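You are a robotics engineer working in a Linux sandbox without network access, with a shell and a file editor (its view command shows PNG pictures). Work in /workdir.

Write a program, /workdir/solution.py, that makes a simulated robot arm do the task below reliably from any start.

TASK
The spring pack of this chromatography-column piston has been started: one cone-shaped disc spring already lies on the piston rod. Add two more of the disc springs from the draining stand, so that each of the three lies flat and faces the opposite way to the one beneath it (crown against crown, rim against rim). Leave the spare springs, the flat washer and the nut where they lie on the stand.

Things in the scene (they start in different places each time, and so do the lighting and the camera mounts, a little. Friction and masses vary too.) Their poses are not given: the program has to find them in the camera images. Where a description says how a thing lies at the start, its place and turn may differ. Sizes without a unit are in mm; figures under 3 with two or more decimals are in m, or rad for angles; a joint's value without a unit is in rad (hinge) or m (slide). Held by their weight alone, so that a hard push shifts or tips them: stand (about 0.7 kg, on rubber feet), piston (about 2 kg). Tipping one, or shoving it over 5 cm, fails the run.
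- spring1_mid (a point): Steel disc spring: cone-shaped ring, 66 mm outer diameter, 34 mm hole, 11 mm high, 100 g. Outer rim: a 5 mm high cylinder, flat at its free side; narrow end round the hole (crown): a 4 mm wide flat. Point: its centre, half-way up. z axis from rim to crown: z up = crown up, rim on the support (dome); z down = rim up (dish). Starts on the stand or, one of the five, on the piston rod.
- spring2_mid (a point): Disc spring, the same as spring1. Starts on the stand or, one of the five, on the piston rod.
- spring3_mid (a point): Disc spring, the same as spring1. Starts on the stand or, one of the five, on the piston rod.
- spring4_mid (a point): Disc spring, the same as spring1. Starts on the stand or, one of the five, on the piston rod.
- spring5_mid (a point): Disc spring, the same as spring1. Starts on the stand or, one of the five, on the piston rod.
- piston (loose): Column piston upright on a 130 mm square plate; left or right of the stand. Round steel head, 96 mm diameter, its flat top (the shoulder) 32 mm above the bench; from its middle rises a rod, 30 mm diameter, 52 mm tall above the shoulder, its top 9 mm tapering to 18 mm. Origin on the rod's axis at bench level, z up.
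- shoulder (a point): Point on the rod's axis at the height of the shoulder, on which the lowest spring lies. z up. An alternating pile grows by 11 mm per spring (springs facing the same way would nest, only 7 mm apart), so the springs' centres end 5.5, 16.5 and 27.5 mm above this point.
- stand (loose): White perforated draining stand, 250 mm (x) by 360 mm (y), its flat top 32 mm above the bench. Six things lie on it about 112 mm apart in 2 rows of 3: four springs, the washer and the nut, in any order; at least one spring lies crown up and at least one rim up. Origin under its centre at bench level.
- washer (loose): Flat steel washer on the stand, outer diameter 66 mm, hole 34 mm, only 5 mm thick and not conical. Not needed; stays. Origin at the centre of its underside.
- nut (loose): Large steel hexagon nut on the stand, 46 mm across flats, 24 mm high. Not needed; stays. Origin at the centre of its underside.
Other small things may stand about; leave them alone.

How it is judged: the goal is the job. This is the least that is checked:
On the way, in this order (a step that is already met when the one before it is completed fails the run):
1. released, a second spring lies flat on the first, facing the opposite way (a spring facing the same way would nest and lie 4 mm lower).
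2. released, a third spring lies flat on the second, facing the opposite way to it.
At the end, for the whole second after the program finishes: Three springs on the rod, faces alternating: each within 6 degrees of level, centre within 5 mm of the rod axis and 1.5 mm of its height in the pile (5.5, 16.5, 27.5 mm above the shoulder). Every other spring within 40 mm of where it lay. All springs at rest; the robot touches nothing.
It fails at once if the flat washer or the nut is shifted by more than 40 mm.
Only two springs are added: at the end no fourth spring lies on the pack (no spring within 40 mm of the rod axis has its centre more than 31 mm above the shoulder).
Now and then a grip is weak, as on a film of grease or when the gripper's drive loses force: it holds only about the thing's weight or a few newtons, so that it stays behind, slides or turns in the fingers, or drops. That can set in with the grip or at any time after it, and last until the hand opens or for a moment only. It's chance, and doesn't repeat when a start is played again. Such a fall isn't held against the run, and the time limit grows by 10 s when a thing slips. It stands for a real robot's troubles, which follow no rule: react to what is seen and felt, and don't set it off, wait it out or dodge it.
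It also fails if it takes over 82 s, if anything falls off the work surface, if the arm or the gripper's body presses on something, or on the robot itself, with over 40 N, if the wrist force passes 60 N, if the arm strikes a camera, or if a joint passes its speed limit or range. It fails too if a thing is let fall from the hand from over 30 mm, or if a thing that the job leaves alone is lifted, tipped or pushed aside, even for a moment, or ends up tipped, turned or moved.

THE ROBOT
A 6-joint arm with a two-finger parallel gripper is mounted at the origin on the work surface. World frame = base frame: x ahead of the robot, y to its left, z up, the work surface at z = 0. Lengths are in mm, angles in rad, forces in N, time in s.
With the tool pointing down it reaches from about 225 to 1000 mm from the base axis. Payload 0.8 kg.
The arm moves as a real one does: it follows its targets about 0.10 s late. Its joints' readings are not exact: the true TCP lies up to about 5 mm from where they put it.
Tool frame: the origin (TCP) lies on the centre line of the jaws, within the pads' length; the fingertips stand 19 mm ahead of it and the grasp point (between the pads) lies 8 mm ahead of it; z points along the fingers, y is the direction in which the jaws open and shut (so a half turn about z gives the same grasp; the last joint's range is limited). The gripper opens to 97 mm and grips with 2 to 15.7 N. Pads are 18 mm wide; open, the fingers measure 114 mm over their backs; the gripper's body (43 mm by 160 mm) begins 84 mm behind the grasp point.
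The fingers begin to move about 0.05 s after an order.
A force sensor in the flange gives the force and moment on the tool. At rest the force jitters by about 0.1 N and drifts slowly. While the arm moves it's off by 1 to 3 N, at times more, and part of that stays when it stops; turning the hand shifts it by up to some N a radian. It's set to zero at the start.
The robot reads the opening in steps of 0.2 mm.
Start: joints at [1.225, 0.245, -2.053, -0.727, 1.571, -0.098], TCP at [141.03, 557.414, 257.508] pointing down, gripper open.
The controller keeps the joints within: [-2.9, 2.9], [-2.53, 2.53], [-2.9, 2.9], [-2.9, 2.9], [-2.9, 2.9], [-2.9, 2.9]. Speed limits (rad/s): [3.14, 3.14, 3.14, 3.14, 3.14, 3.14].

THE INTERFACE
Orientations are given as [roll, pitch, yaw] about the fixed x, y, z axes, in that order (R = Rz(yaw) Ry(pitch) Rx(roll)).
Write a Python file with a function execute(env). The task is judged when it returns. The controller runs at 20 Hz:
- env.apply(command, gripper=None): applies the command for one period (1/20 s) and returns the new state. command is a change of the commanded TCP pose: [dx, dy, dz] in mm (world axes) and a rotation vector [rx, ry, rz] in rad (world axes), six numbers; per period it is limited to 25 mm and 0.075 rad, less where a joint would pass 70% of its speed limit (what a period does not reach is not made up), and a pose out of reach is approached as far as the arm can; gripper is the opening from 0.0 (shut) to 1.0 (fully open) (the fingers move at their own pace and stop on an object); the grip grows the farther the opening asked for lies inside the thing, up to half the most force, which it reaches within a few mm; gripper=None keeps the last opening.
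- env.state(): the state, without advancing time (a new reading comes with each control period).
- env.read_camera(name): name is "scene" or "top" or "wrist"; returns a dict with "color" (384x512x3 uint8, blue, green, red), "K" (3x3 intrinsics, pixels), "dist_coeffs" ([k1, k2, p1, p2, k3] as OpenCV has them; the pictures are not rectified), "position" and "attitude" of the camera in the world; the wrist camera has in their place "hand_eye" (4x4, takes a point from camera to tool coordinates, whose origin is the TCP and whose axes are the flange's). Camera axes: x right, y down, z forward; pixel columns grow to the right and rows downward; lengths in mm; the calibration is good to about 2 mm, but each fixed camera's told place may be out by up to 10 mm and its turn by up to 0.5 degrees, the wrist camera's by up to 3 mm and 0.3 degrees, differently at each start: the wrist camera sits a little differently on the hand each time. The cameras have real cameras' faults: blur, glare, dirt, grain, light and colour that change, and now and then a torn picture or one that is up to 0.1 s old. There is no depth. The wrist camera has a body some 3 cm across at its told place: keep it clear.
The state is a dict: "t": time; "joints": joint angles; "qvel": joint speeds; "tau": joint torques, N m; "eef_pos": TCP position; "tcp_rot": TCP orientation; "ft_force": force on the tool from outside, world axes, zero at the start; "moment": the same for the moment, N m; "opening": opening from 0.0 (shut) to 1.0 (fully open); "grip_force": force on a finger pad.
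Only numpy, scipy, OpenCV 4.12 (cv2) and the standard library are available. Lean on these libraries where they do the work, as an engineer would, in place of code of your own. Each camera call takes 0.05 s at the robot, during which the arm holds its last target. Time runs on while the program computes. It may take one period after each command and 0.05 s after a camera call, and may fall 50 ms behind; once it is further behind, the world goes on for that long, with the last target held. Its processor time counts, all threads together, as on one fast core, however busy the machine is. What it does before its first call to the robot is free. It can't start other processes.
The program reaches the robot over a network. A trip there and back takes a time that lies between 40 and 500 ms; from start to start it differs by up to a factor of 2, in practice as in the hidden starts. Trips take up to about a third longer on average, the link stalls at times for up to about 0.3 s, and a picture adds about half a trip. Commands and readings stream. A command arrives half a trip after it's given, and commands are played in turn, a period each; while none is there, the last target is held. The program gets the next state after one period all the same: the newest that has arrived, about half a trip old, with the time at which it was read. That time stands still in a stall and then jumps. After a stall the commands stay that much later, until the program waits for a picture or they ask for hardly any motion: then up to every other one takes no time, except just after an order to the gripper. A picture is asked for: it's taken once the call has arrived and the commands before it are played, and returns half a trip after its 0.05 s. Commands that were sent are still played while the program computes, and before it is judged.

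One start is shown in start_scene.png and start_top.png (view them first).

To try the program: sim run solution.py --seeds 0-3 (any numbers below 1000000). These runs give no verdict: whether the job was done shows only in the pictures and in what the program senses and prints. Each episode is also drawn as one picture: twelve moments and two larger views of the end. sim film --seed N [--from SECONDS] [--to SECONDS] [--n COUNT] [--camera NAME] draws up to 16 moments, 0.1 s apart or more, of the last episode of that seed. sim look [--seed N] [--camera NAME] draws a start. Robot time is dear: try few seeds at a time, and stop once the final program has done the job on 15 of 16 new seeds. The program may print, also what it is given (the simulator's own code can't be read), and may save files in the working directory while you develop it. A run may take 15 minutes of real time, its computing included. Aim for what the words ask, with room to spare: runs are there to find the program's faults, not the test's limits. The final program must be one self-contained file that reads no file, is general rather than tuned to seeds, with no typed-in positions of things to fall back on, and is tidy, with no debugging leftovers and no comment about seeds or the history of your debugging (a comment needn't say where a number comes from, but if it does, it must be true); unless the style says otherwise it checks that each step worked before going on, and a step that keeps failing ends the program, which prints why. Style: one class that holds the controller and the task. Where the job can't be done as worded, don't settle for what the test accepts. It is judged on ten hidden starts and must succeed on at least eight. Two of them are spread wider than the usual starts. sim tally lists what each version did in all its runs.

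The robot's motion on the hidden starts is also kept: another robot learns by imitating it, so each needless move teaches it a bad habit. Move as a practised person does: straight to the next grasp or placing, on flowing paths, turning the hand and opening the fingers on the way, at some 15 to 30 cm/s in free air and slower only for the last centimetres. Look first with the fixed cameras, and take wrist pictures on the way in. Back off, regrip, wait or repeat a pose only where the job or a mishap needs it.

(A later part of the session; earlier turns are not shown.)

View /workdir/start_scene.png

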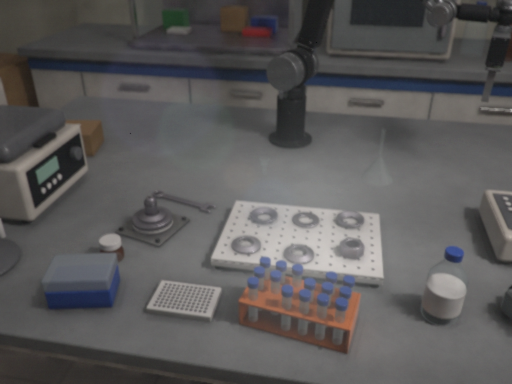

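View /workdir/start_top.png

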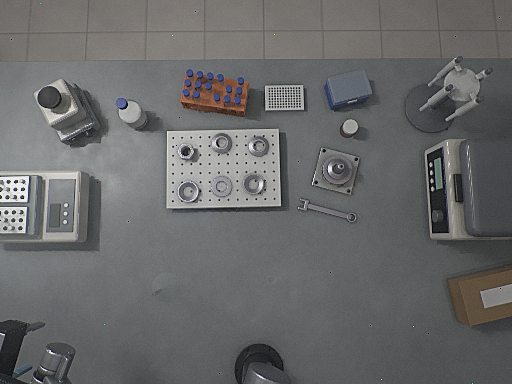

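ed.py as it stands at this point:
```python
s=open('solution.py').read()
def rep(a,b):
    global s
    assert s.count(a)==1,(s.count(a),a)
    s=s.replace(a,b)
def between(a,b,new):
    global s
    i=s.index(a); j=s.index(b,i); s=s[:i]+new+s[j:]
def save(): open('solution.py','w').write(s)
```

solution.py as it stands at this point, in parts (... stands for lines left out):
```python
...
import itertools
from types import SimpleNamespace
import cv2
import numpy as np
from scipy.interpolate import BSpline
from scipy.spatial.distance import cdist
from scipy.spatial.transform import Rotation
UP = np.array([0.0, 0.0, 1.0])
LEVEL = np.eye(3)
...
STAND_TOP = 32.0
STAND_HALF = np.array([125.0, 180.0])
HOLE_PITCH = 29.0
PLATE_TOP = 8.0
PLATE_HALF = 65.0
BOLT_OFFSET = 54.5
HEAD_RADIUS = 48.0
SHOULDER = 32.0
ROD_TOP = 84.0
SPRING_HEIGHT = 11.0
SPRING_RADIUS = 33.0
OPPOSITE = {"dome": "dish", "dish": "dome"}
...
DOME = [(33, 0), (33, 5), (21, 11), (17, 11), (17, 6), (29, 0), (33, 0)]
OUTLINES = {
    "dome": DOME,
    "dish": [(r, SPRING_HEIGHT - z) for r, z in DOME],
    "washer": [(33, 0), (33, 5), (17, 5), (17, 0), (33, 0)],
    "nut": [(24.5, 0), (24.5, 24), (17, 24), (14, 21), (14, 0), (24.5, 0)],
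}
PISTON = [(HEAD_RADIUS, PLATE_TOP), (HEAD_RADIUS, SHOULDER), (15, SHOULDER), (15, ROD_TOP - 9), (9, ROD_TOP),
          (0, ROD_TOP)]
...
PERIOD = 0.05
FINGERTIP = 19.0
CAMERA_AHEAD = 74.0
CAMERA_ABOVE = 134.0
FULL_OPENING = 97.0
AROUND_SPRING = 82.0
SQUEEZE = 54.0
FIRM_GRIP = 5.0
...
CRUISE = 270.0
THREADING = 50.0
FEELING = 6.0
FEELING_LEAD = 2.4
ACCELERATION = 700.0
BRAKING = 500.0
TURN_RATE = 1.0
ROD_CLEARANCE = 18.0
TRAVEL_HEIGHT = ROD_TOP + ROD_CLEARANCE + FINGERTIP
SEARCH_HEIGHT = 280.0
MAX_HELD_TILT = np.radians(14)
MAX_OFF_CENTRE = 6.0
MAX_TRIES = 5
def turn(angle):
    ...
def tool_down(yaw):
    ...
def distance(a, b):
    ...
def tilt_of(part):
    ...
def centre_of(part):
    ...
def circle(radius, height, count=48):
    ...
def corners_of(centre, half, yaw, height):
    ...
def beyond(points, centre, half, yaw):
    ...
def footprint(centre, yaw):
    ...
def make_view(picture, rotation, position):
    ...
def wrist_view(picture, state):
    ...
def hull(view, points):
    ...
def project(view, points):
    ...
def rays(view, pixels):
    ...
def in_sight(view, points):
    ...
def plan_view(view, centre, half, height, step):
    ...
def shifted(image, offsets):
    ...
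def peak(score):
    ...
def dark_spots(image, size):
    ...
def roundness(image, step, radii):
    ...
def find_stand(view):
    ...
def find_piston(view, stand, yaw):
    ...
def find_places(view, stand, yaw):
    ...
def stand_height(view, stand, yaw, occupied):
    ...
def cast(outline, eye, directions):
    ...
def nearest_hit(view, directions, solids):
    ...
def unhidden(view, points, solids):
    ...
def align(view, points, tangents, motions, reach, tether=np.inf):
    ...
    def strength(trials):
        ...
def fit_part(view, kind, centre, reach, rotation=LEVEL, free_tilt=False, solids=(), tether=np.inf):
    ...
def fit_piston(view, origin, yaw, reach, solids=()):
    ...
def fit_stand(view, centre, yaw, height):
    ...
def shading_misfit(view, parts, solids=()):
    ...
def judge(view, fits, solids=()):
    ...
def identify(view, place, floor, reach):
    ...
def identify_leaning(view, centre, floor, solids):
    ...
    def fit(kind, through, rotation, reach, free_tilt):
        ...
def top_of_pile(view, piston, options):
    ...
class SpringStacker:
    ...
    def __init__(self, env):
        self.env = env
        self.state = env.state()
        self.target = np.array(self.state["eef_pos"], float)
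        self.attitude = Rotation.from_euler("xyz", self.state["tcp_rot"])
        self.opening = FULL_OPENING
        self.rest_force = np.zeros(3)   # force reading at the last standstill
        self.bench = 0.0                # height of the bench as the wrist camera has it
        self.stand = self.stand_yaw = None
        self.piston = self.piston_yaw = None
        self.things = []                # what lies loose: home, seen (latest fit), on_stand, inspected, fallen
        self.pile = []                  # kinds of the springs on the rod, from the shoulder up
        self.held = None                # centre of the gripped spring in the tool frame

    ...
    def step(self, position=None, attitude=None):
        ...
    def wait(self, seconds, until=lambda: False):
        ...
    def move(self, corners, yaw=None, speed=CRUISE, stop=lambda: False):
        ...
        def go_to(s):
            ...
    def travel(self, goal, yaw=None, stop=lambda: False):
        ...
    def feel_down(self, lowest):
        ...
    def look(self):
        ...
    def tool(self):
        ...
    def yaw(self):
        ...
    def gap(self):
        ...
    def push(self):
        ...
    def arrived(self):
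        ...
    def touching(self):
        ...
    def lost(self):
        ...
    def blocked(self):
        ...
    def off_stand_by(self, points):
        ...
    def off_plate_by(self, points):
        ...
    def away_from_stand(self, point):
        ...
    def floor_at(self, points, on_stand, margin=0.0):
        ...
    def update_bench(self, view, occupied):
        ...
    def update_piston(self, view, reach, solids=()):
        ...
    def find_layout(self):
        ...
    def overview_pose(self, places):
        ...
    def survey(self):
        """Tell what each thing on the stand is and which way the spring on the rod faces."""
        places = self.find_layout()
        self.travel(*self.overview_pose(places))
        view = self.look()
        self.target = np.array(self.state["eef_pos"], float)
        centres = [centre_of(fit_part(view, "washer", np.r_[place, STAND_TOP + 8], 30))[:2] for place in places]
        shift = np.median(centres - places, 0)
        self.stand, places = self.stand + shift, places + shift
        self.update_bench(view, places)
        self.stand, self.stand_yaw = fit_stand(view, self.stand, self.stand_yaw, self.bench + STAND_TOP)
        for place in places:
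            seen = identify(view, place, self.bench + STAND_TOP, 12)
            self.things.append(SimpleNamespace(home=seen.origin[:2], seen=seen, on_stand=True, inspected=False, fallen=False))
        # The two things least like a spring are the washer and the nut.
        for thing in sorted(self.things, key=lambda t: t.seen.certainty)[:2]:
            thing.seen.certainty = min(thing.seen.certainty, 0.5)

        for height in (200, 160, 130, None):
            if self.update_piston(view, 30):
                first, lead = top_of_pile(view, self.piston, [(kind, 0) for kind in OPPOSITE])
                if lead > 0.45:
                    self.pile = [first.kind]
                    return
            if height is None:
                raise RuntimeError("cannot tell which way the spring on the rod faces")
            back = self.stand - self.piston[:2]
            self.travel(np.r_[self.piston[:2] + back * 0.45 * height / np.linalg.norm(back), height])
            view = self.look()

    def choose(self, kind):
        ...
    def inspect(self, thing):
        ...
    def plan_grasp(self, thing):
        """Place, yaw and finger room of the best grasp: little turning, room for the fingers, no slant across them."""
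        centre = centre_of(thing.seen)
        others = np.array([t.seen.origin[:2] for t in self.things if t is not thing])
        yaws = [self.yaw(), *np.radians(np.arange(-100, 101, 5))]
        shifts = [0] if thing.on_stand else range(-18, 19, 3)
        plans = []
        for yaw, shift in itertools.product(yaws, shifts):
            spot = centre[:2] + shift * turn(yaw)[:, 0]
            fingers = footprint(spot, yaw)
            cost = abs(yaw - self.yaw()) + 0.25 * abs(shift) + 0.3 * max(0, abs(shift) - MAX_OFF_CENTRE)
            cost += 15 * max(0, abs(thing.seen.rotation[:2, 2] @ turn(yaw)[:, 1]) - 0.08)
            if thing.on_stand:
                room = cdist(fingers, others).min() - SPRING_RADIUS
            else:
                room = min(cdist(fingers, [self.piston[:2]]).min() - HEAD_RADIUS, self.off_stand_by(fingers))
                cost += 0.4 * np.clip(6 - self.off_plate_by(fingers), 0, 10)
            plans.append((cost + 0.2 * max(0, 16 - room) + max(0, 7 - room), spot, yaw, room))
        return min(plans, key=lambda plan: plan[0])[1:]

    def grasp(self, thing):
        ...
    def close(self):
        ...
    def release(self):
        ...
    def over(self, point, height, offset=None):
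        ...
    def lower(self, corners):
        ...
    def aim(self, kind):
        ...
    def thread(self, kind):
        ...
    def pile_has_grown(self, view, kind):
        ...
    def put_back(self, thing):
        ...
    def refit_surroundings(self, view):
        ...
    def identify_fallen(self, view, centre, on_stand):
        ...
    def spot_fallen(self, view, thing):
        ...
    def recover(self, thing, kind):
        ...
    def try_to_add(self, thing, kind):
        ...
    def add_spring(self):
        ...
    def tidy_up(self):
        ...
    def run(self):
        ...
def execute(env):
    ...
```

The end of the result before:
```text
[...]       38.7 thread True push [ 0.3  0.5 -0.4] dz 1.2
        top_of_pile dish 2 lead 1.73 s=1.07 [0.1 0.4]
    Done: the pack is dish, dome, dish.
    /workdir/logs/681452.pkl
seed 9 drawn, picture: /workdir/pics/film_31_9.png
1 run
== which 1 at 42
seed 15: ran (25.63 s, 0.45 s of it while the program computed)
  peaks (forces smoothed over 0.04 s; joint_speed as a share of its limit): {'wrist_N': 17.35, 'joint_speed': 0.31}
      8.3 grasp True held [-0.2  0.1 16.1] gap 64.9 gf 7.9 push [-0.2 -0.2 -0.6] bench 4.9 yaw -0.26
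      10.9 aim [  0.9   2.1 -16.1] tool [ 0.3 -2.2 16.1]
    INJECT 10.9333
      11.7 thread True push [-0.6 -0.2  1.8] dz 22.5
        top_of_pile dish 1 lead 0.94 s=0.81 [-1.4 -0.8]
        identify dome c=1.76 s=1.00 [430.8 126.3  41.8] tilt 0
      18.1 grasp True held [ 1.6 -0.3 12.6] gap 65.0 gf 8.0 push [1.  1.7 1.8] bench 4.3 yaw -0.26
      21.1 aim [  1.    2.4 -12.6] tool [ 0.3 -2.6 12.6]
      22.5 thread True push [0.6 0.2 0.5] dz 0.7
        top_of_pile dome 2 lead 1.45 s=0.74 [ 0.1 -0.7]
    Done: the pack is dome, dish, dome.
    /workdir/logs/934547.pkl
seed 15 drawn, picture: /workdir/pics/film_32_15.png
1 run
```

```bash
cd /workdir; python3 - <<'E'
from ed import *
rep('''            if thing.on_stand:
                room = cdist(fingers, others).min() - SPRING_RADIUS
''','''            if thing.on_stand:
                room = cdist(fingers, others).min() - SPRING_RADIUS
                cost += 1.5 * max(0, abs(yaw) - 1.0)
''')
rep('''        self.target = np.array(self.state["eef_pos"], float)
        centres''','''        self.target = np.array(self.state["eef_pos"], float)  # from here on, targets are in the readings' terms
        centres''')
save()
E
(cat solution.py; cat <<'E'
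_aim=SpringStacker.aim; _n=[0]
def _a(s,k):
    r=_aim(s,k); _n[0]+=1
    return None if _n[0] in (1,3) else r
SpringStacker.aim=_a
E
cat harness.py) > devf.py; sim run devf.py --seeds 16 | grep -v fit_piston; sed -n '/^# -* controller and task/,$p' solution.py; awk 'length>120{print FILENAME": "FNR}' solution.py
```

```text
seed 16: ran (53.81 s, 1.68 s of it while the program computed)
  peaks (forces smoothed over 0.04 s; joint_speed as a share of its limit): {'wrist_N': 23.21, 'joint_speed': 0.2}
  printed:
        identify dome c=1.23 s=1.63 [ 443.2 -384.9   43.8] tilt 0
        identify dome c=1.47 s=1.48 [ 445.3 -269.7   43.8] tilt 0
        identify dome c=0.86 s=0.70 [ 468.2 -166.7   43.8] tilt 0
        identify dish c=1.33 s=1.60 [ 539.1 -400.6   43.8] tilt 0
        identify dome c=1.40 s=1.51 [ 594.7 -280.8   43.8] tilt 0
        identify dish c=0.71 s=0.79 [ 587.2 -176.6   43.8] tilt 0
        top_of_pile dish 0 lead 1.33 s=1.01 [-1.4  0.4]
        identify dome c=1.21 s=0.92 [ 443.9 -270.4   42.9] tilt 0
      14.0 grasp True held [ 0.3 -0.4 11.5] gap 67.2 gf 5.9 push [ 0.  -3.1 10.4] bench 5.4 yaw -0.35
      16.8 aim None tool None
      16.8 thread False push [0. 0. 0.] dz -0.1
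    The spring does not go onto the rod as it is held: setting it down to grasp it anew.
        identify_leaning dome c=1.12 s=0.89 [ 445.1 -270.6   42.8] tilt 0
      25.6 grasp True held [ 0.3 -0.8 11.6] gap 65.2 gf 9.6 push [ 0.  -1.8 10.6] bench 5.3 yaw -0.35
      28.3 aim [ -1.5   0.6 -11.6] tool [-1.6 -0.  11.6]
      29.9 thread True push [ 0.6  0.  -0. ] dz 1.4
        top_of_pile dome 1 lead 1.37 s=1.02 [0.8 0.6]
        identify dish c=1.30 s=0.92 [ 535.1 -400.7   41.9] tilt 0
      35.1 grasp True held [-0.4 -0.2 15.8] gap 65.2 gf 8.2 push [-0.6 -1.5  0.4] bench 4.4 yaw -0.35
      38.4 aim None tool None
      38.4 thread False push [0. 0. 0.] dz 1.0
    The spring does not go onto the rod as it is held: setting it down to grasp it anew.
        identify_leaning dish c=1.40 s=0.83 [ 539.2 -401.4   42.3] tilt 0
      46.2 grasp True held [-0.5  0.1 15.9] gap 65.2 gf 7.9 push [-0.5  0.   0.4] bench 4.8 yaw -0.35
      49.4 aim [ -1.    0.1 -15.9] tool [-1.   0.2 15.9]
      50.8 thread True push [-0.2  1.1  0.6] dz 1.1
        top_of_pile dish 2 lead 0.85 s=0.71 [ 1.9 -0.6]
    Done: the pack is dish, dome, dish.
    /workdir/logs/339740.pkl
    seg peak [1.2, 2.7, 23.0, 3.0, 19.9, 2.9, 3.0, 3.4, 3.0, 2.6, 1.9, 1.7] weak []
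seed 16 drawn, picture: /workdir/pics/film_33_16.png
1 run
# ---------------------------------------------------------------- controller and task

class SpringStacker:
    """Moves the arm and builds the pack. A step that keeps failing raises RuntimeError with the reason."""

    def __init__(self, env):
        self.env = env
        self.state = env.state()
        self.target = np.array(self.state["eef_pos"], float)
        self.attitude = Rotation.from_euler("xyz", self.state["tcp_rot"])
        self.opening = FULL_OPENING
        self.rest_force = np.zeros(3)   # force reading at the last standstill
        self.bench = 0.0                # height of the bench as the wrist camera has it
        self.stand = self.stand_yaw = None
        self.piston = self.piston_yaw = None
        self.things = []                # what lies loose: home, seen (latest fit), on_stand, inspected, fallen
        self.pile = []                  # kinds of the springs on the rod, from the shoulder up
        self.held = None                # centre of the gripped spring in the tool frame

    # ---- motion

    def step(self, position=None, attitude=None):
        """One control period with this target pose; by default the last one."""
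        position = self.target if position is None else position
        attitude = self.attitude if attitude is None else attitude
        command = np.r_[position - self.target, (attitude * self.attitude.inv()).as_rotvec()]
        self.state = self.env.apply(command, self.opening / FULL_OPENING)
        self.target, self.attitude = position, attitude

    def wait(self, seconds, until=lambda: False):
        """Hold the pose until the condition is met, at most this long; tells whether it was met."""
        for _ in range(round(seconds / PERIOD)):
            if until():
                return True
            self.step()
        return until()

    def move(self, corners, yaw=None, speed=CRUISE, stop=lambda: False):
        """Follow a smooth path that rounds the corners and ends at the last; False if stop cut it short."""
        points = np.array([self.target, *corners], float)
        degree = min(2, len(corners))
        knots = np.r_[np.zeros(degree), np.linspace(0, 1, len(points) - degree + 1), np.ones(degree)]
        path = BSpline(knots, points, degree)(np.linspace(0, 1, 200))
        pieces = np.diff(path, axis=0)
        lengths = np.linalg.norm(pieces, axis=1) + 1e-6
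        bend = np.linalg.norm(np.diff(pieces / lengths[:, None], axis=0), axis=1) / lengths[1:]

        # The hand turns only where the fingers are above the things on the stand.
        start = self.attitude
        rotvec = np.zeros(3) if yaw is None else (tool_down(yaw) * start.inv()).as_rotvec()
        share = lengths * (path[1:, 2] > TRAVEL_HEIGHT - 35) + 1e-12
        share /= share.sum()
        lengths = np.hypot(lengths, share * np.linalg.norm(rotvec) * CRUISE / TURN_RATE)
        arc, turned = np.r_[0, np.cumsum(lengths)], np.r_[0, np.cumsum(share)]

        limit = np.r_[0, np.minimum(speed, np.sqrt(ACCELERATION / (bend + 1e-9))), 0]
        past = arc[:, None] - arc
        pace = np.sqrt((limit ** 2 + 2 * np.maximum(ACCELERATION * past, -BRAKING * past)).min(1))
        times = np.r_[0, np.cumsum(2 * lengths / (pace[1:] + pace[:-1]))]
        ticks = np.linspace(0, times[-1], int(np.ceil(times[-1] / PERIOD)) + 1)
        strides = np.convolve(np.diff(np.interp(ticks, times, arc)), (0.25, 0.5, 0.25))

        def go_to(s):
            self.step(np.array([np.interp(s, arc, axis) for axis in path.T]),
                      Rotation.from_rotvec(rotvec * np.interp(s, arc, turned)) * start)

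        for s, stride in zip(np.cumsum(strides), strides):
            go_to(s)
            if stop():
                for run_out in np.cumsum(np.arange(stride - 3, 0, -3)):
                    go_to(s + run_out)
                return False
        return True

    def travel(self, goal, yaw=None, stop=lambda: False):
        """Go to a point at or above travel height, rising clear of everything first."""
        corners = [goal]
        if self.target[2] < TRAVEL_HEIGHT - 10 and distance(goal, self.target) > 10:
            above = np.r_[self.target[:2], min(goal[2], TRAVEL_HEIGHT + 4)]
            corners = [above, above + (goal - above) * min(0.5, 60 / distance(goal, above)), goal]
        return self.move(corners, yaw, stop=stop)

    def feel_down(self, lowest):
        """Lower the open hand until the fingertips touch, then take the weight off them.

        The target never runs far ahead of the arm, so the force stays low however late the readings are.
        """
        for _ in range(round(9 / PERIOD)):
            if self.touching() or self.target[2] <= lowest:
                break
            room = self.target[2] - self.state["eef_pos"][2] + FEELING_LEAD
            self.step(self.target - np.clip(room, 0.02, FEELING * PERIOD) * UP)
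        if self.wait(0.5, self.touching):
            self.step(np.r_[self.target[:2], self.state["eef_pos"][2] + 2.5])

    # ---- senses

    def look(self):
        """A wrist picture, taken once the arm has come to rest."""
        self.wait(0.15)
        picture = self.env.read_camera("wrist")
        self.state = self.env.state()
        self.rest_force = self.state["ft_force"]
        return wrist_view(picture, self.state)

    def tool(self):
        return Rotation.from_euler("xyz", self.state["tcp_rot"])

    def yaw(self):
        return self.attitude.as_euler("xyz")[2]

    def gap(self):
        return self.state["opening"] * FULL_OPENING

    def push(self):
        """Force on the hand since the last standstill."""
        return self.state["ft_force"] - self.rest_force

    def arrived(self):
        return abs(self.state["eef_pos"][2] - self.target[2]) < 1.5

    def touching(self):
        return self.state["grip_force"] > 0.5 or self.push()[2] > 6

    def lost(self):
        return self.gap() < 2 * SPRING_RADIUS - 7

    def blocked(self):
        return self.push()[2] > 7 or np.linalg.norm(self.push()[:2]) > 14

    def off_stand_by(self, points):
        return beyond(points, self.stand, STAND_HALF, self.stand_yaw).min()

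    def off_plate_by(self, points):
        return beyond(points, self.piston, PLATE_HALF, self.piston_yaw).min()

    def away_from_stand(self, point):
        """Outward direction of the side of the stand nearest to a point."""
        local = (point[:2] - self.stand) @ turn(self.stand_yaw)
        axis = np.argmax(np.abs(local) - STAND_HALF)
        return np.sign(local[axis]) * turn(self.stand_yaw)[:, axis]

    def floor_at(self, points, on_stand, margin=0.0):
        """Height of the stand, or else of the plate if it comes within a margin of the points, or of the bench."""
        return self.bench + (STAND_TOP if on_stand else PLATE_TOP * (self.off_plate_by(points) < margin))

    def update_bench(self, view, occupied):
        height = stand_height(view, self.stand, self.stand_yaw, occupied)
        if height is not None and abs(height - STAND_TOP) < 14:
            self.bench = height - STAND_TOP

    def update_piston(self, view, reach, solids=()):
        """Refit the piston; tells whether it was seen clearly."""
        origin, yaw, score = fit_piston(view, self.piston, self.piston_yaw, reach, solids)
        clear = score > 0.65 and abs(origin[2] - self.bench) < 12
        if clear:
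            self.piston, self.piston_yaw = origin, yaw
        return clear

    # ---- finding out what lies where

    def find_layout(self):
        """Stand and piston from the top camera; returns the places of the six things on the stand."""
        for _ in range(MAX_TRIES):
            picture = self.env.read_camera("top")
            view = make_view(picture, Rotation.from_euler("xyz", picture["attitude"]).as_matrix(), picture["position"])
            stand_score, self.stand, self.stand_yaw = find_stand(view)
            piston_score, centre, self.piston_yaw = find_piston(view, self.stand, self.stand_yaw)
            if stand_score > 0.6 and piston_score > 0.7:
                self.piston = np.r_[centre, 0]
                return find_places(view, self.stand, self.stand_yaw)
        raise RuntimeError("the top camera does not show the stand and the piston")

    def overview_pose(self, places):
        """The lowest pose from which the wrist camera sees the places and the piston beyond the fingertips."""
        spots = np.vstack([places, self.piston[:2]])
        radii = np.r_[np.full(len(places), SPRING_RADIUS + 5), PLATE_HALF][:, None]
        poses = []
        for yaw in np.radians(np.arange(-40, 41, 5)):
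            low, high = (spots @ turn(yaw) - radii).min(0), (spots @ turn(yaw) + radii).max(0)
            span = ((high - low) / (0.68, 1.32)).max()
            middle = (low + high) / 2 + (0.11 * span - CAMERA_AHEAD, -7)
            poses.append((np.r_[turn(yaw) @ middle, STAND_TOP + span - CAMERA_ABOVE], yaw))
        return min(poses, key=lambda pose: pose[0][2])

    def survey(self):
        """Tell what each thing on the stand is and which way the spring on the rod faces."""
        places = self.find_layout()
        self.travel(*self.overview_pose(places))
        view = self.look()
        self.target = np.array(self.state["eef_pos"], float)  # from here on, targets are in the readings' terms
        centres = [centre_of(fit_part(view, "washer", np.r_[place, STAND_TOP + 8], 30))[:2] for place in places]
        shift = np.median(centres - places, 0)
        self.stand, places = self.stand + shift, places + shift
        self.update_bench(view, places)
        self.stand, self.stand_yaw = fit_stand(view, self.stand, self.stand_yaw, self.bench + STAND_TOP)
        for place in places:
            seen = identify(view, place, self.bench + STAND_TOP, 12)
            self.things.append(SimpleNamespace(home=seen.origin[:2], seen=seen, on_stand=True, inspected=False, fallen=False))
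        # The two things least like a spring are the washer and the nut.
        for thing in sorted(self.things, key=lambda t: t.seen.certainty)[:2]:
            thing.seen.certainty = min(thing.seen.certainty, 0.5)

        for height in (200, 160, 130, None):
            if self.update_piston(view, 30):
                first, lead = top_of_pile(view, self.piston, [(kind, 0) for kind in OPPOSITE])
                if lead > 0.45:
                    self.pile = [first.kind]
                    return
            if height is None:
                raise RuntimeError("cannot tell which way the spring on the rod faces")
            back = self.stand - self.piston[:2]
            self.travel(np.r_[self.piston[:2] + back * 0.45 * height / np.linalg.norm(back), height])
            view = self.look()

    def choose(self, kind):
        """The thing to fetch next: a fallen spring of that kind, the nearest sure one, or one worth a closer look."""
        sure = [t for t in self.things if t.seen.kind == kind and t.seen.certainty > 1]
        if sure:
            return min(sure, key=lambda t: (not t.fallen, t.seen.certainty < 1.15,
                                            distance(t.seen.origin, self.piston) + distance(t.seen.origin, self.target)))
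        doubtful = [t for t in self.things if not t.inspected and t.seen.certainty < 1.15]
        if doubtful:
            return max(doubtful, key=lambda t: t.seen.certainty + 0.3 * (t.seen.kind == kind))
        raise RuntimeError(f"no spring lies {'crown' if kind == 'dome' else 'rim'} up")

    def inspect(self, thing):
        """Come above a thing with the fingers ready to grasp it, and fit it from there."""
        centre = centre_of(thing.seen)
        spot, yaw, _ = self.plan_grasp(thing)
        if not thing.on_stand:
            # Down between stand and piston a spring shows best to a camera nearly right above it.
            spot = centre[:2] + 40 * self.away_from_stand(centre) - CAMERA_AHEAD * turn(yaw)[:, 0]
        self.opening = AROUND_SPRING
        self.travel(np.r_[spot, TRAVEL_HEIGHT], yaw)
        for _ in range(2):
            view = self.look()
            self.update_bench(view, [t.seen.origin[:2] for t in self.things])
            if thing.fallen:
                self.refit_surroundings(view)
                thing.seen = self.identify_fallen(view, centre, thing.on_stand)
                if thing.seen.score > 0.6:
                    thing.seen.certainty = thing.seen.facing
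            else:
                thing.seen = identify(view, centre, self.bench + STAND_TOP, 14)
            if thing.seen.certainty > 1:
                break
        thing.inspected = True

    # ---- handling a spring

    def plan_grasp(self, thing):
        """Place, yaw and finger room of the best grasp: little turning, room for the fingers, no slant across them."""
        centre = centre_of(thing.seen)
        others = np.array([t.seen.origin[:2] for t in self.things if t is not thing])
        yaws = [self.yaw(), *np.radians(np.arange(-100, 101, 5))]
        shifts = [0] if thing.on_stand else range(-18, 19, 3)
        plans = []
        for yaw, shift in itertools.product(yaws, shifts):
            spot = centre[:2] + shift * turn(yaw)[:, 0]
            fingers = footprint(spot, yaw)
            cost = abs(yaw - self.yaw()) + 0.25 * abs(shift) + 0.3 * max(0, abs(shift) - MAX_OFF_CENTRE)
            cost += 15 * max(0, abs(thing.seen.rotation[:2, 2] @ turn(yaw)[:, 1]) - 0.08)
            if thing.on_stand:
                room = cdist(fingers, others).min() - SPRING_RADIUS
                cost += 1.5 * max(0, abs(yaw) - 1.0)
            else:
                room = min(cdist(fingers, [self.piston[:2]]).min() - HEAD_RADIUS, self.off_stand_by(fingers))
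                cost += 0.4 * np.clip(6 - self.off_plate_by(fingers), 0, 10)
            plans.append((cost + 0.2 * max(0, 16 - room) + max(0, 7 - room), spot, yaw, room))
        return min(plans, key=lambda plan: plan[0])[1:]

    def grasp(self, thing):
        """Take the spring just inspected by its rim; tells whether it is held firmly and can be lifted."""
        spring, centre = thing.seen, centre_of(thing.seen)
        spot, yaw, room = self.plan_grasp(thing)
        if room < 1:
            raise RuntimeError("there is no room for the fingers beside the spring")
        if distance(spot, self.target) > 12 or abs(yaw - self.yaw()) > 0.2:
            self.move([np.r_[spot, self.target[2]]], yaw)

        # A dome's rim lies right on the floor, so the fingertips have to feel for that.
        tips = spring.origin[2] + (2.5 if spring.kind == "dish" else -3.0)
        fingers = footprint(spot, yaw)
        under = self.floor_at(fingers, thing.on_stand or self.off_stand_by(fingers) < 4, margin=4)
        feel = tips < under + 2
        self.move([np.r_[spot, FINGERTIP + (under + 3.3 if feel else tips)]], speed=180, stop=self.touching)
        if feel or self.touching():
            self.feel_down(FINGERTIP + tips - 4 * (tips < self.floor_at(centre, thing.on_stand) + 2))
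        self.wait(0.1)

        if self.close():
            self.held = self.tool().inv().apply(centre - self.state["eef_pos"])
            overhang = 0 if thing.on_stand else SPRING_RADIUS + 4 - self.off_stand_by(centre)
            if overhang > 0:
                pull = np.r_[overhang * self.away_from_stand(centre), 0]
                self.move([self.target + pull + 2 * UP], speed=THREADING)
                spring.origin = spring.origin + pull
            if distance(spot, centre) < MAX_OFF_CENTRE + 1:
                return True
        self.release()
        self.wait(0.2)
        return False

    def close(self):
        """Close the fingers, a second time if the grip feels weak; tells whether they grip a spring firmly."""
        for _ in range(2):
            self.opening = SQUEEZE
            self.wait(0.3)
            self.wait(1.0, lambda: self.gap() < 2 * SPRING_RADIUS + 1.5)
            if self.wait(0.3, lambda: self.state["grip_force"] > FIRM_GRIP or self.lost()):
                return not self.lost() and self.gap() < 2 * SPRING_RADIUS + 3
            self.release()
            self.wait(0.8, lambda: self.gap() > AROUND_SPRING - 4)
        return False

    def release(self):
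        self.opening, self.held = AROUND_SPRING, None
        self.wait(0.1)

    def over(self, point, height, offset=None):
        """TCP position that puts the held spring's underside at this height over a point."""
        offset = self.attitude.apply(self.held) if offset is None else offset
        return np.r_[point[:2], height + SPRING_HEIGHT / 2] - offset

    def lower(self, corners):
        """Lower the held spring along the corners; it carries on after a graze and halts if blocked or lost."""
        for _ in range(2):
            through = self.move(corners, speed=THREADING, stop=lambda: self.blocked() or self.lost())
            self.wait(0.7, lambda: self.arrived() or self.lost() or through and self.blocked())
            if through or self.blocked() or self.lost():
                return
            corners = corners[-1:]

    def aim(self, kind):
        """Offset of the held spring from the TCP, seen together with the rod below; None if it has turned."""
        for _ in range(3):
            view = self.look()
            if self.lost():
                return None
            spring = fit_part(view, kind, self.state["eef_pos"] + self.tool().apply(self.held), 8, free_tilt=True)
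            if spring.score > 0.5 and tilt_of(spring) < MAX_HELD_TILT:
                if self.update_piston(view, 10, [(OUTLINES[kind], spring.origin, spring.rotation)]):
                    return centre_of(spring) - self.state["eef_pos"]
        return None

    def thread(self, kind):
        """Carry the held spring to the rod and lower it onto the pile; tells whether it got there."""
        hover = self.bench + ROD_TOP + ROD_CLEARANCE
        seat = self.bench + SHOULDER + len(self.pile) * SPRING_HEIGHT
        # Joints stick for a moment when they reverse. Halting a little short of the rod and beyond it in
        # reach sets base and elbow going the right way before the hole meets the rod.
        outward = self.piston[:2] / np.linalg.norm(self.piston[:2])
        sideways = turn(np.pi / 2) @ outward
        halt = self.piston[:2] + 3 * outward + 2 * np.sign((self.target - self.piston)[:2] @ sideways) * sideways
        for _ in range(3):
            if not self.travel(self.over(halt, hover), stop=self.lost):
                return False
            offset = self.aim(kind)
            if offset is None:
                return False
            corners = [self.over(self.piston, height, offset) for height in (hover - 5, hover - 18, seat)]
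            self.lower(corners)
            on_rod = self.state["eef_pos"][2] - corners[-1][2] < (ROD_TOP - SHOULDER if self.lost() else 12)
            if on_rod or self.lost():
                return on_rod
        return False

    def pile_has_grown(self, view, kind):
        """Whether a new spring of this kind lies level on the pile."""
        if not self.update_piston(view, 6):
            return False
        count = len(self.pile)
        top, lead = top_of_pile(view, self.piston, [(kind, count), (self.pile[-1], count - 1)])
        tilted = fit_part(view, kind, centre_of(top), 0, free_tilt=True, solids=[(PISTON, self.piston, LEVEL)])
        return top.index == count and lead > 0.1 and tilt_of(tilted) < 0.18

    def put_back(self, thing):
        """Set the held spring down where it first lay; tells whether it was kept hold of until then."""
        floor = self.bench + STAND_TOP
        if not self.travel(self.over(thing.home, self.bench + ROD_TOP + ROD_CLEARANCE), stop=self.lost):
            return False
        self.wait(0.6, lambda: distance(self.state["eef_pos"], self.target) < 3)
        self.rest_force = self.state["ft_force"]
        goal = self.over(thing.home, floor + 1)
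        goal[2] = max(goal[2], floor + FINGERTIP + 3)
        self.lower([goal])
        self.release()
        self.wait(0.2)
        thing.seen.origin, thing.seen.rotation = np.r_[thing.home, floor], LEVEL
        thing.on_stand = thing.fallen = True
        return True

    # ---- mishaps

    def refit_surroundings(self, view):
        """Refit stand and piston, which a falling spring may have shifted."""
        self.stand, self.stand_yaw = fit_stand(view, self.stand, self.stand_yaw, self.bench + STAND_TOP)
        self.update_piston(view, 6)

    def identify_fallen(self, view, centre, on_stand):
        """Fit of a spring that may lean, and be hidden in part by the piston or the stand's overhang."""
        if not on_stand:
            view = SimpleNamespace(**{**vars(view), "usable": view.usable.copy()})
            # Only the part of the stand's top near the spring is drawn: far corners may lie behind the camera.
            local = (centre[:2] - self.stand) @ turn(self.stand_yaw)
            low, high = (np.clip(local + reach, -STAND_HALF - 2, STAND_HALF + 2) for reach in (-90, 90))
            near = corners_of(self.stand + turn(self.stand_yaw) @ (low + high) / 2, (high - low) / 2, self.stand_yaw,
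                              self.bench + STAND_TOP)
            cv2.fillConvexPoly(view.usable, hull(view, near), 0)
        return identify_leaning(view, centre, self.floor_at(centre, on_stand), [(PISTON, self.piston, LEVEL)])

    def spot_fallen(self, view, thing):
        """Fits, as (spring, on_stand), to the roundest things in the view that are not known to lie there."""
        known = np.array([t.seen.origin[:2] for t in self.things if t is not thing] + [self.piston[:2]])
        candidates = []
        for on_stand, rise in itertools.product((True, False), (7, 18)):
            height = self.bench + on_stand * STAND_TOP + rise
            image, usable, xy = plan_view(view, view.p, (300, 340), height, 2.0)
            off_stand = beyond(xy, self.stand, STAND_HALF, self.stand_yaw)
            possible = usable & (off_stand < 0 if on_stand else off_stand > -15)
            possible &= cdist(xy.reshape(-1, 2), known).min(1).reshape(usable.shape) > 22
            score = roundness(image, 2.0, (17, 33)) * possible
            for _ in range(2):
                cell = peak(score)
                candidates.append((score[cell], np.r_[xy[cell], height], on_stand))
                score[np.linalg.norm(xy - xy[cell], axis=2) < 25] = 0
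        tried = []
        for score, centre, on_stand in sorted(candidates, key=lambda c: -c[0]):
            if score > 0.12 and len(tried) < 3 and all(np.linalg.norm(centre - other) > 20 for other in tried):
                tried.append(centre)
                spring = self.identify_fallen(view, centre, on_stand)
                if spring.score > 0.6 and cdist(known, [spring.origin[:2]]).min() > 20:
                    yield spring, on_stand
                    if spring.certainty > 1.05:
                        return

    def recover(self, thing, kind):
        """Find the spring that left the fingers; tells whether it fell into place on the pile."""
        print(f"The spring left the fingers at {self.state['t']:.1f} s.")
        where = np.array(self.state["eef_pos"][:2])
        self.opening, self.held = AROUND_SPRING, None
        spots = [np.r_[spot, SEARCH_HEIGHT] for spot in (where, self.piston[:2], self.stand)]
        if distance(where, thing.seen.origin) < 15:
            spots.insert(0, np.r_[thing.seen.origin[:2], TRAVEL_HEIGHT])
        elif distance(where, self.piston) < 15:
            spots[:1] = [np.r_[self.target[:2], TRAVEL_HEIGHT + 10]]
        sightings = []
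        for spot in spots:
            self.travel(spot)
            view = self.look()
            self.refit_surroundings(view)
            if len(self.pile) < 3 and distance(spot, self.piston) < 120 and self.pile_has_grown(view, kind):
                return True
            sightings += self.spot_fallen(view, thing)
            if any(spring.certainty > 1.05 for spring, _ in sightings):
                break
        sightings = [s for s in sightings if s[0].certainty > 0.75 and s[0].facing > 0.9]
        if not sightings:
            raise RuntimeError("a spring slipped from the fingers and cannot be found")
        thing.seen, thing.on_stand = max(sightings, key=lambda s: s[0].certainty + s[0].score)
        thing.inspected, thing.fallen = False, True
        if thing.seen.certainty <= 1:
            self.inspect(thing)
        return False

    # ---- the task

    def try_to_add(self, thing, kind):
        """One try to bring a spring onto the pile; tells whether it lies there."""
        if not self.grasp(thing):
            print("The spring is not held well enough: taking it anew.")
            return False
        if tilt_of(thing.seen) < MAX_HELD_TILT and self.thread(kind):
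            self.release()
            if any(self.pile_has_grown(self.look(), kind) for _ in range(2)):
                return True
        elif not self.lost():
            print("The spring does not go onto the rod as it is held: setting it down to grasp it anew.")
            if self.put_back(thing):
                return False
        return self.recover(thing, kind)

    def add_spring(self):
        kind = OPPOSITE[self.pile[-1]]
        for _ in range(MAX_TRIES + 2):
            thing = self.choose(kind)
            self.inspect(thing)
            if thing.seen.kind == kind and thing.seen.certainty > 1 and self.try_to_add(thing, kind):
                self.things = [t for t in self.things if t is not thing]
                self.pile.append(kind)
                return
        raise RuntimeError(f"spring {len(self.pile) + 1} of the pack could not be placed")

    def tidy_up(self):
        """Bring back to its place a spring that fell and was not used."""
        for _ in range(MAX_TRIES):
            strays = [t for t in self.things if t.fallen and distance(t.seen.origin, t.home) > 25]
            if not strays:
                return
            self.inspect(strays[0])
            if strays[0].seen.certainty > 1 and self.grasp(strays[0]) and not self.put_back(strays[0]):
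                self.recover(strays[0], strays[0].seen.kind)
        raise RuntimeError("a fallen spring could not be brought back to the stand")

    def run(self):
        try:
            self.survey()
            while len(self.pile) < 3:
                self.add_spring()
            self.tidy_up()
            print(f"Done: the pack is {', '.join(self.pile)}.")
        except RuntimeError as reason:
            print(f"Stopped: {reason}.")
        self.move([np.r_[self.target[:2], max(self.target[2], TRAVEL_HEIGHT)]])
        self.wait(0.15)


def execute(env):
    SpringStacker(env).run()
solution.py: 114
solution.py: 698
solution.py: 720
```

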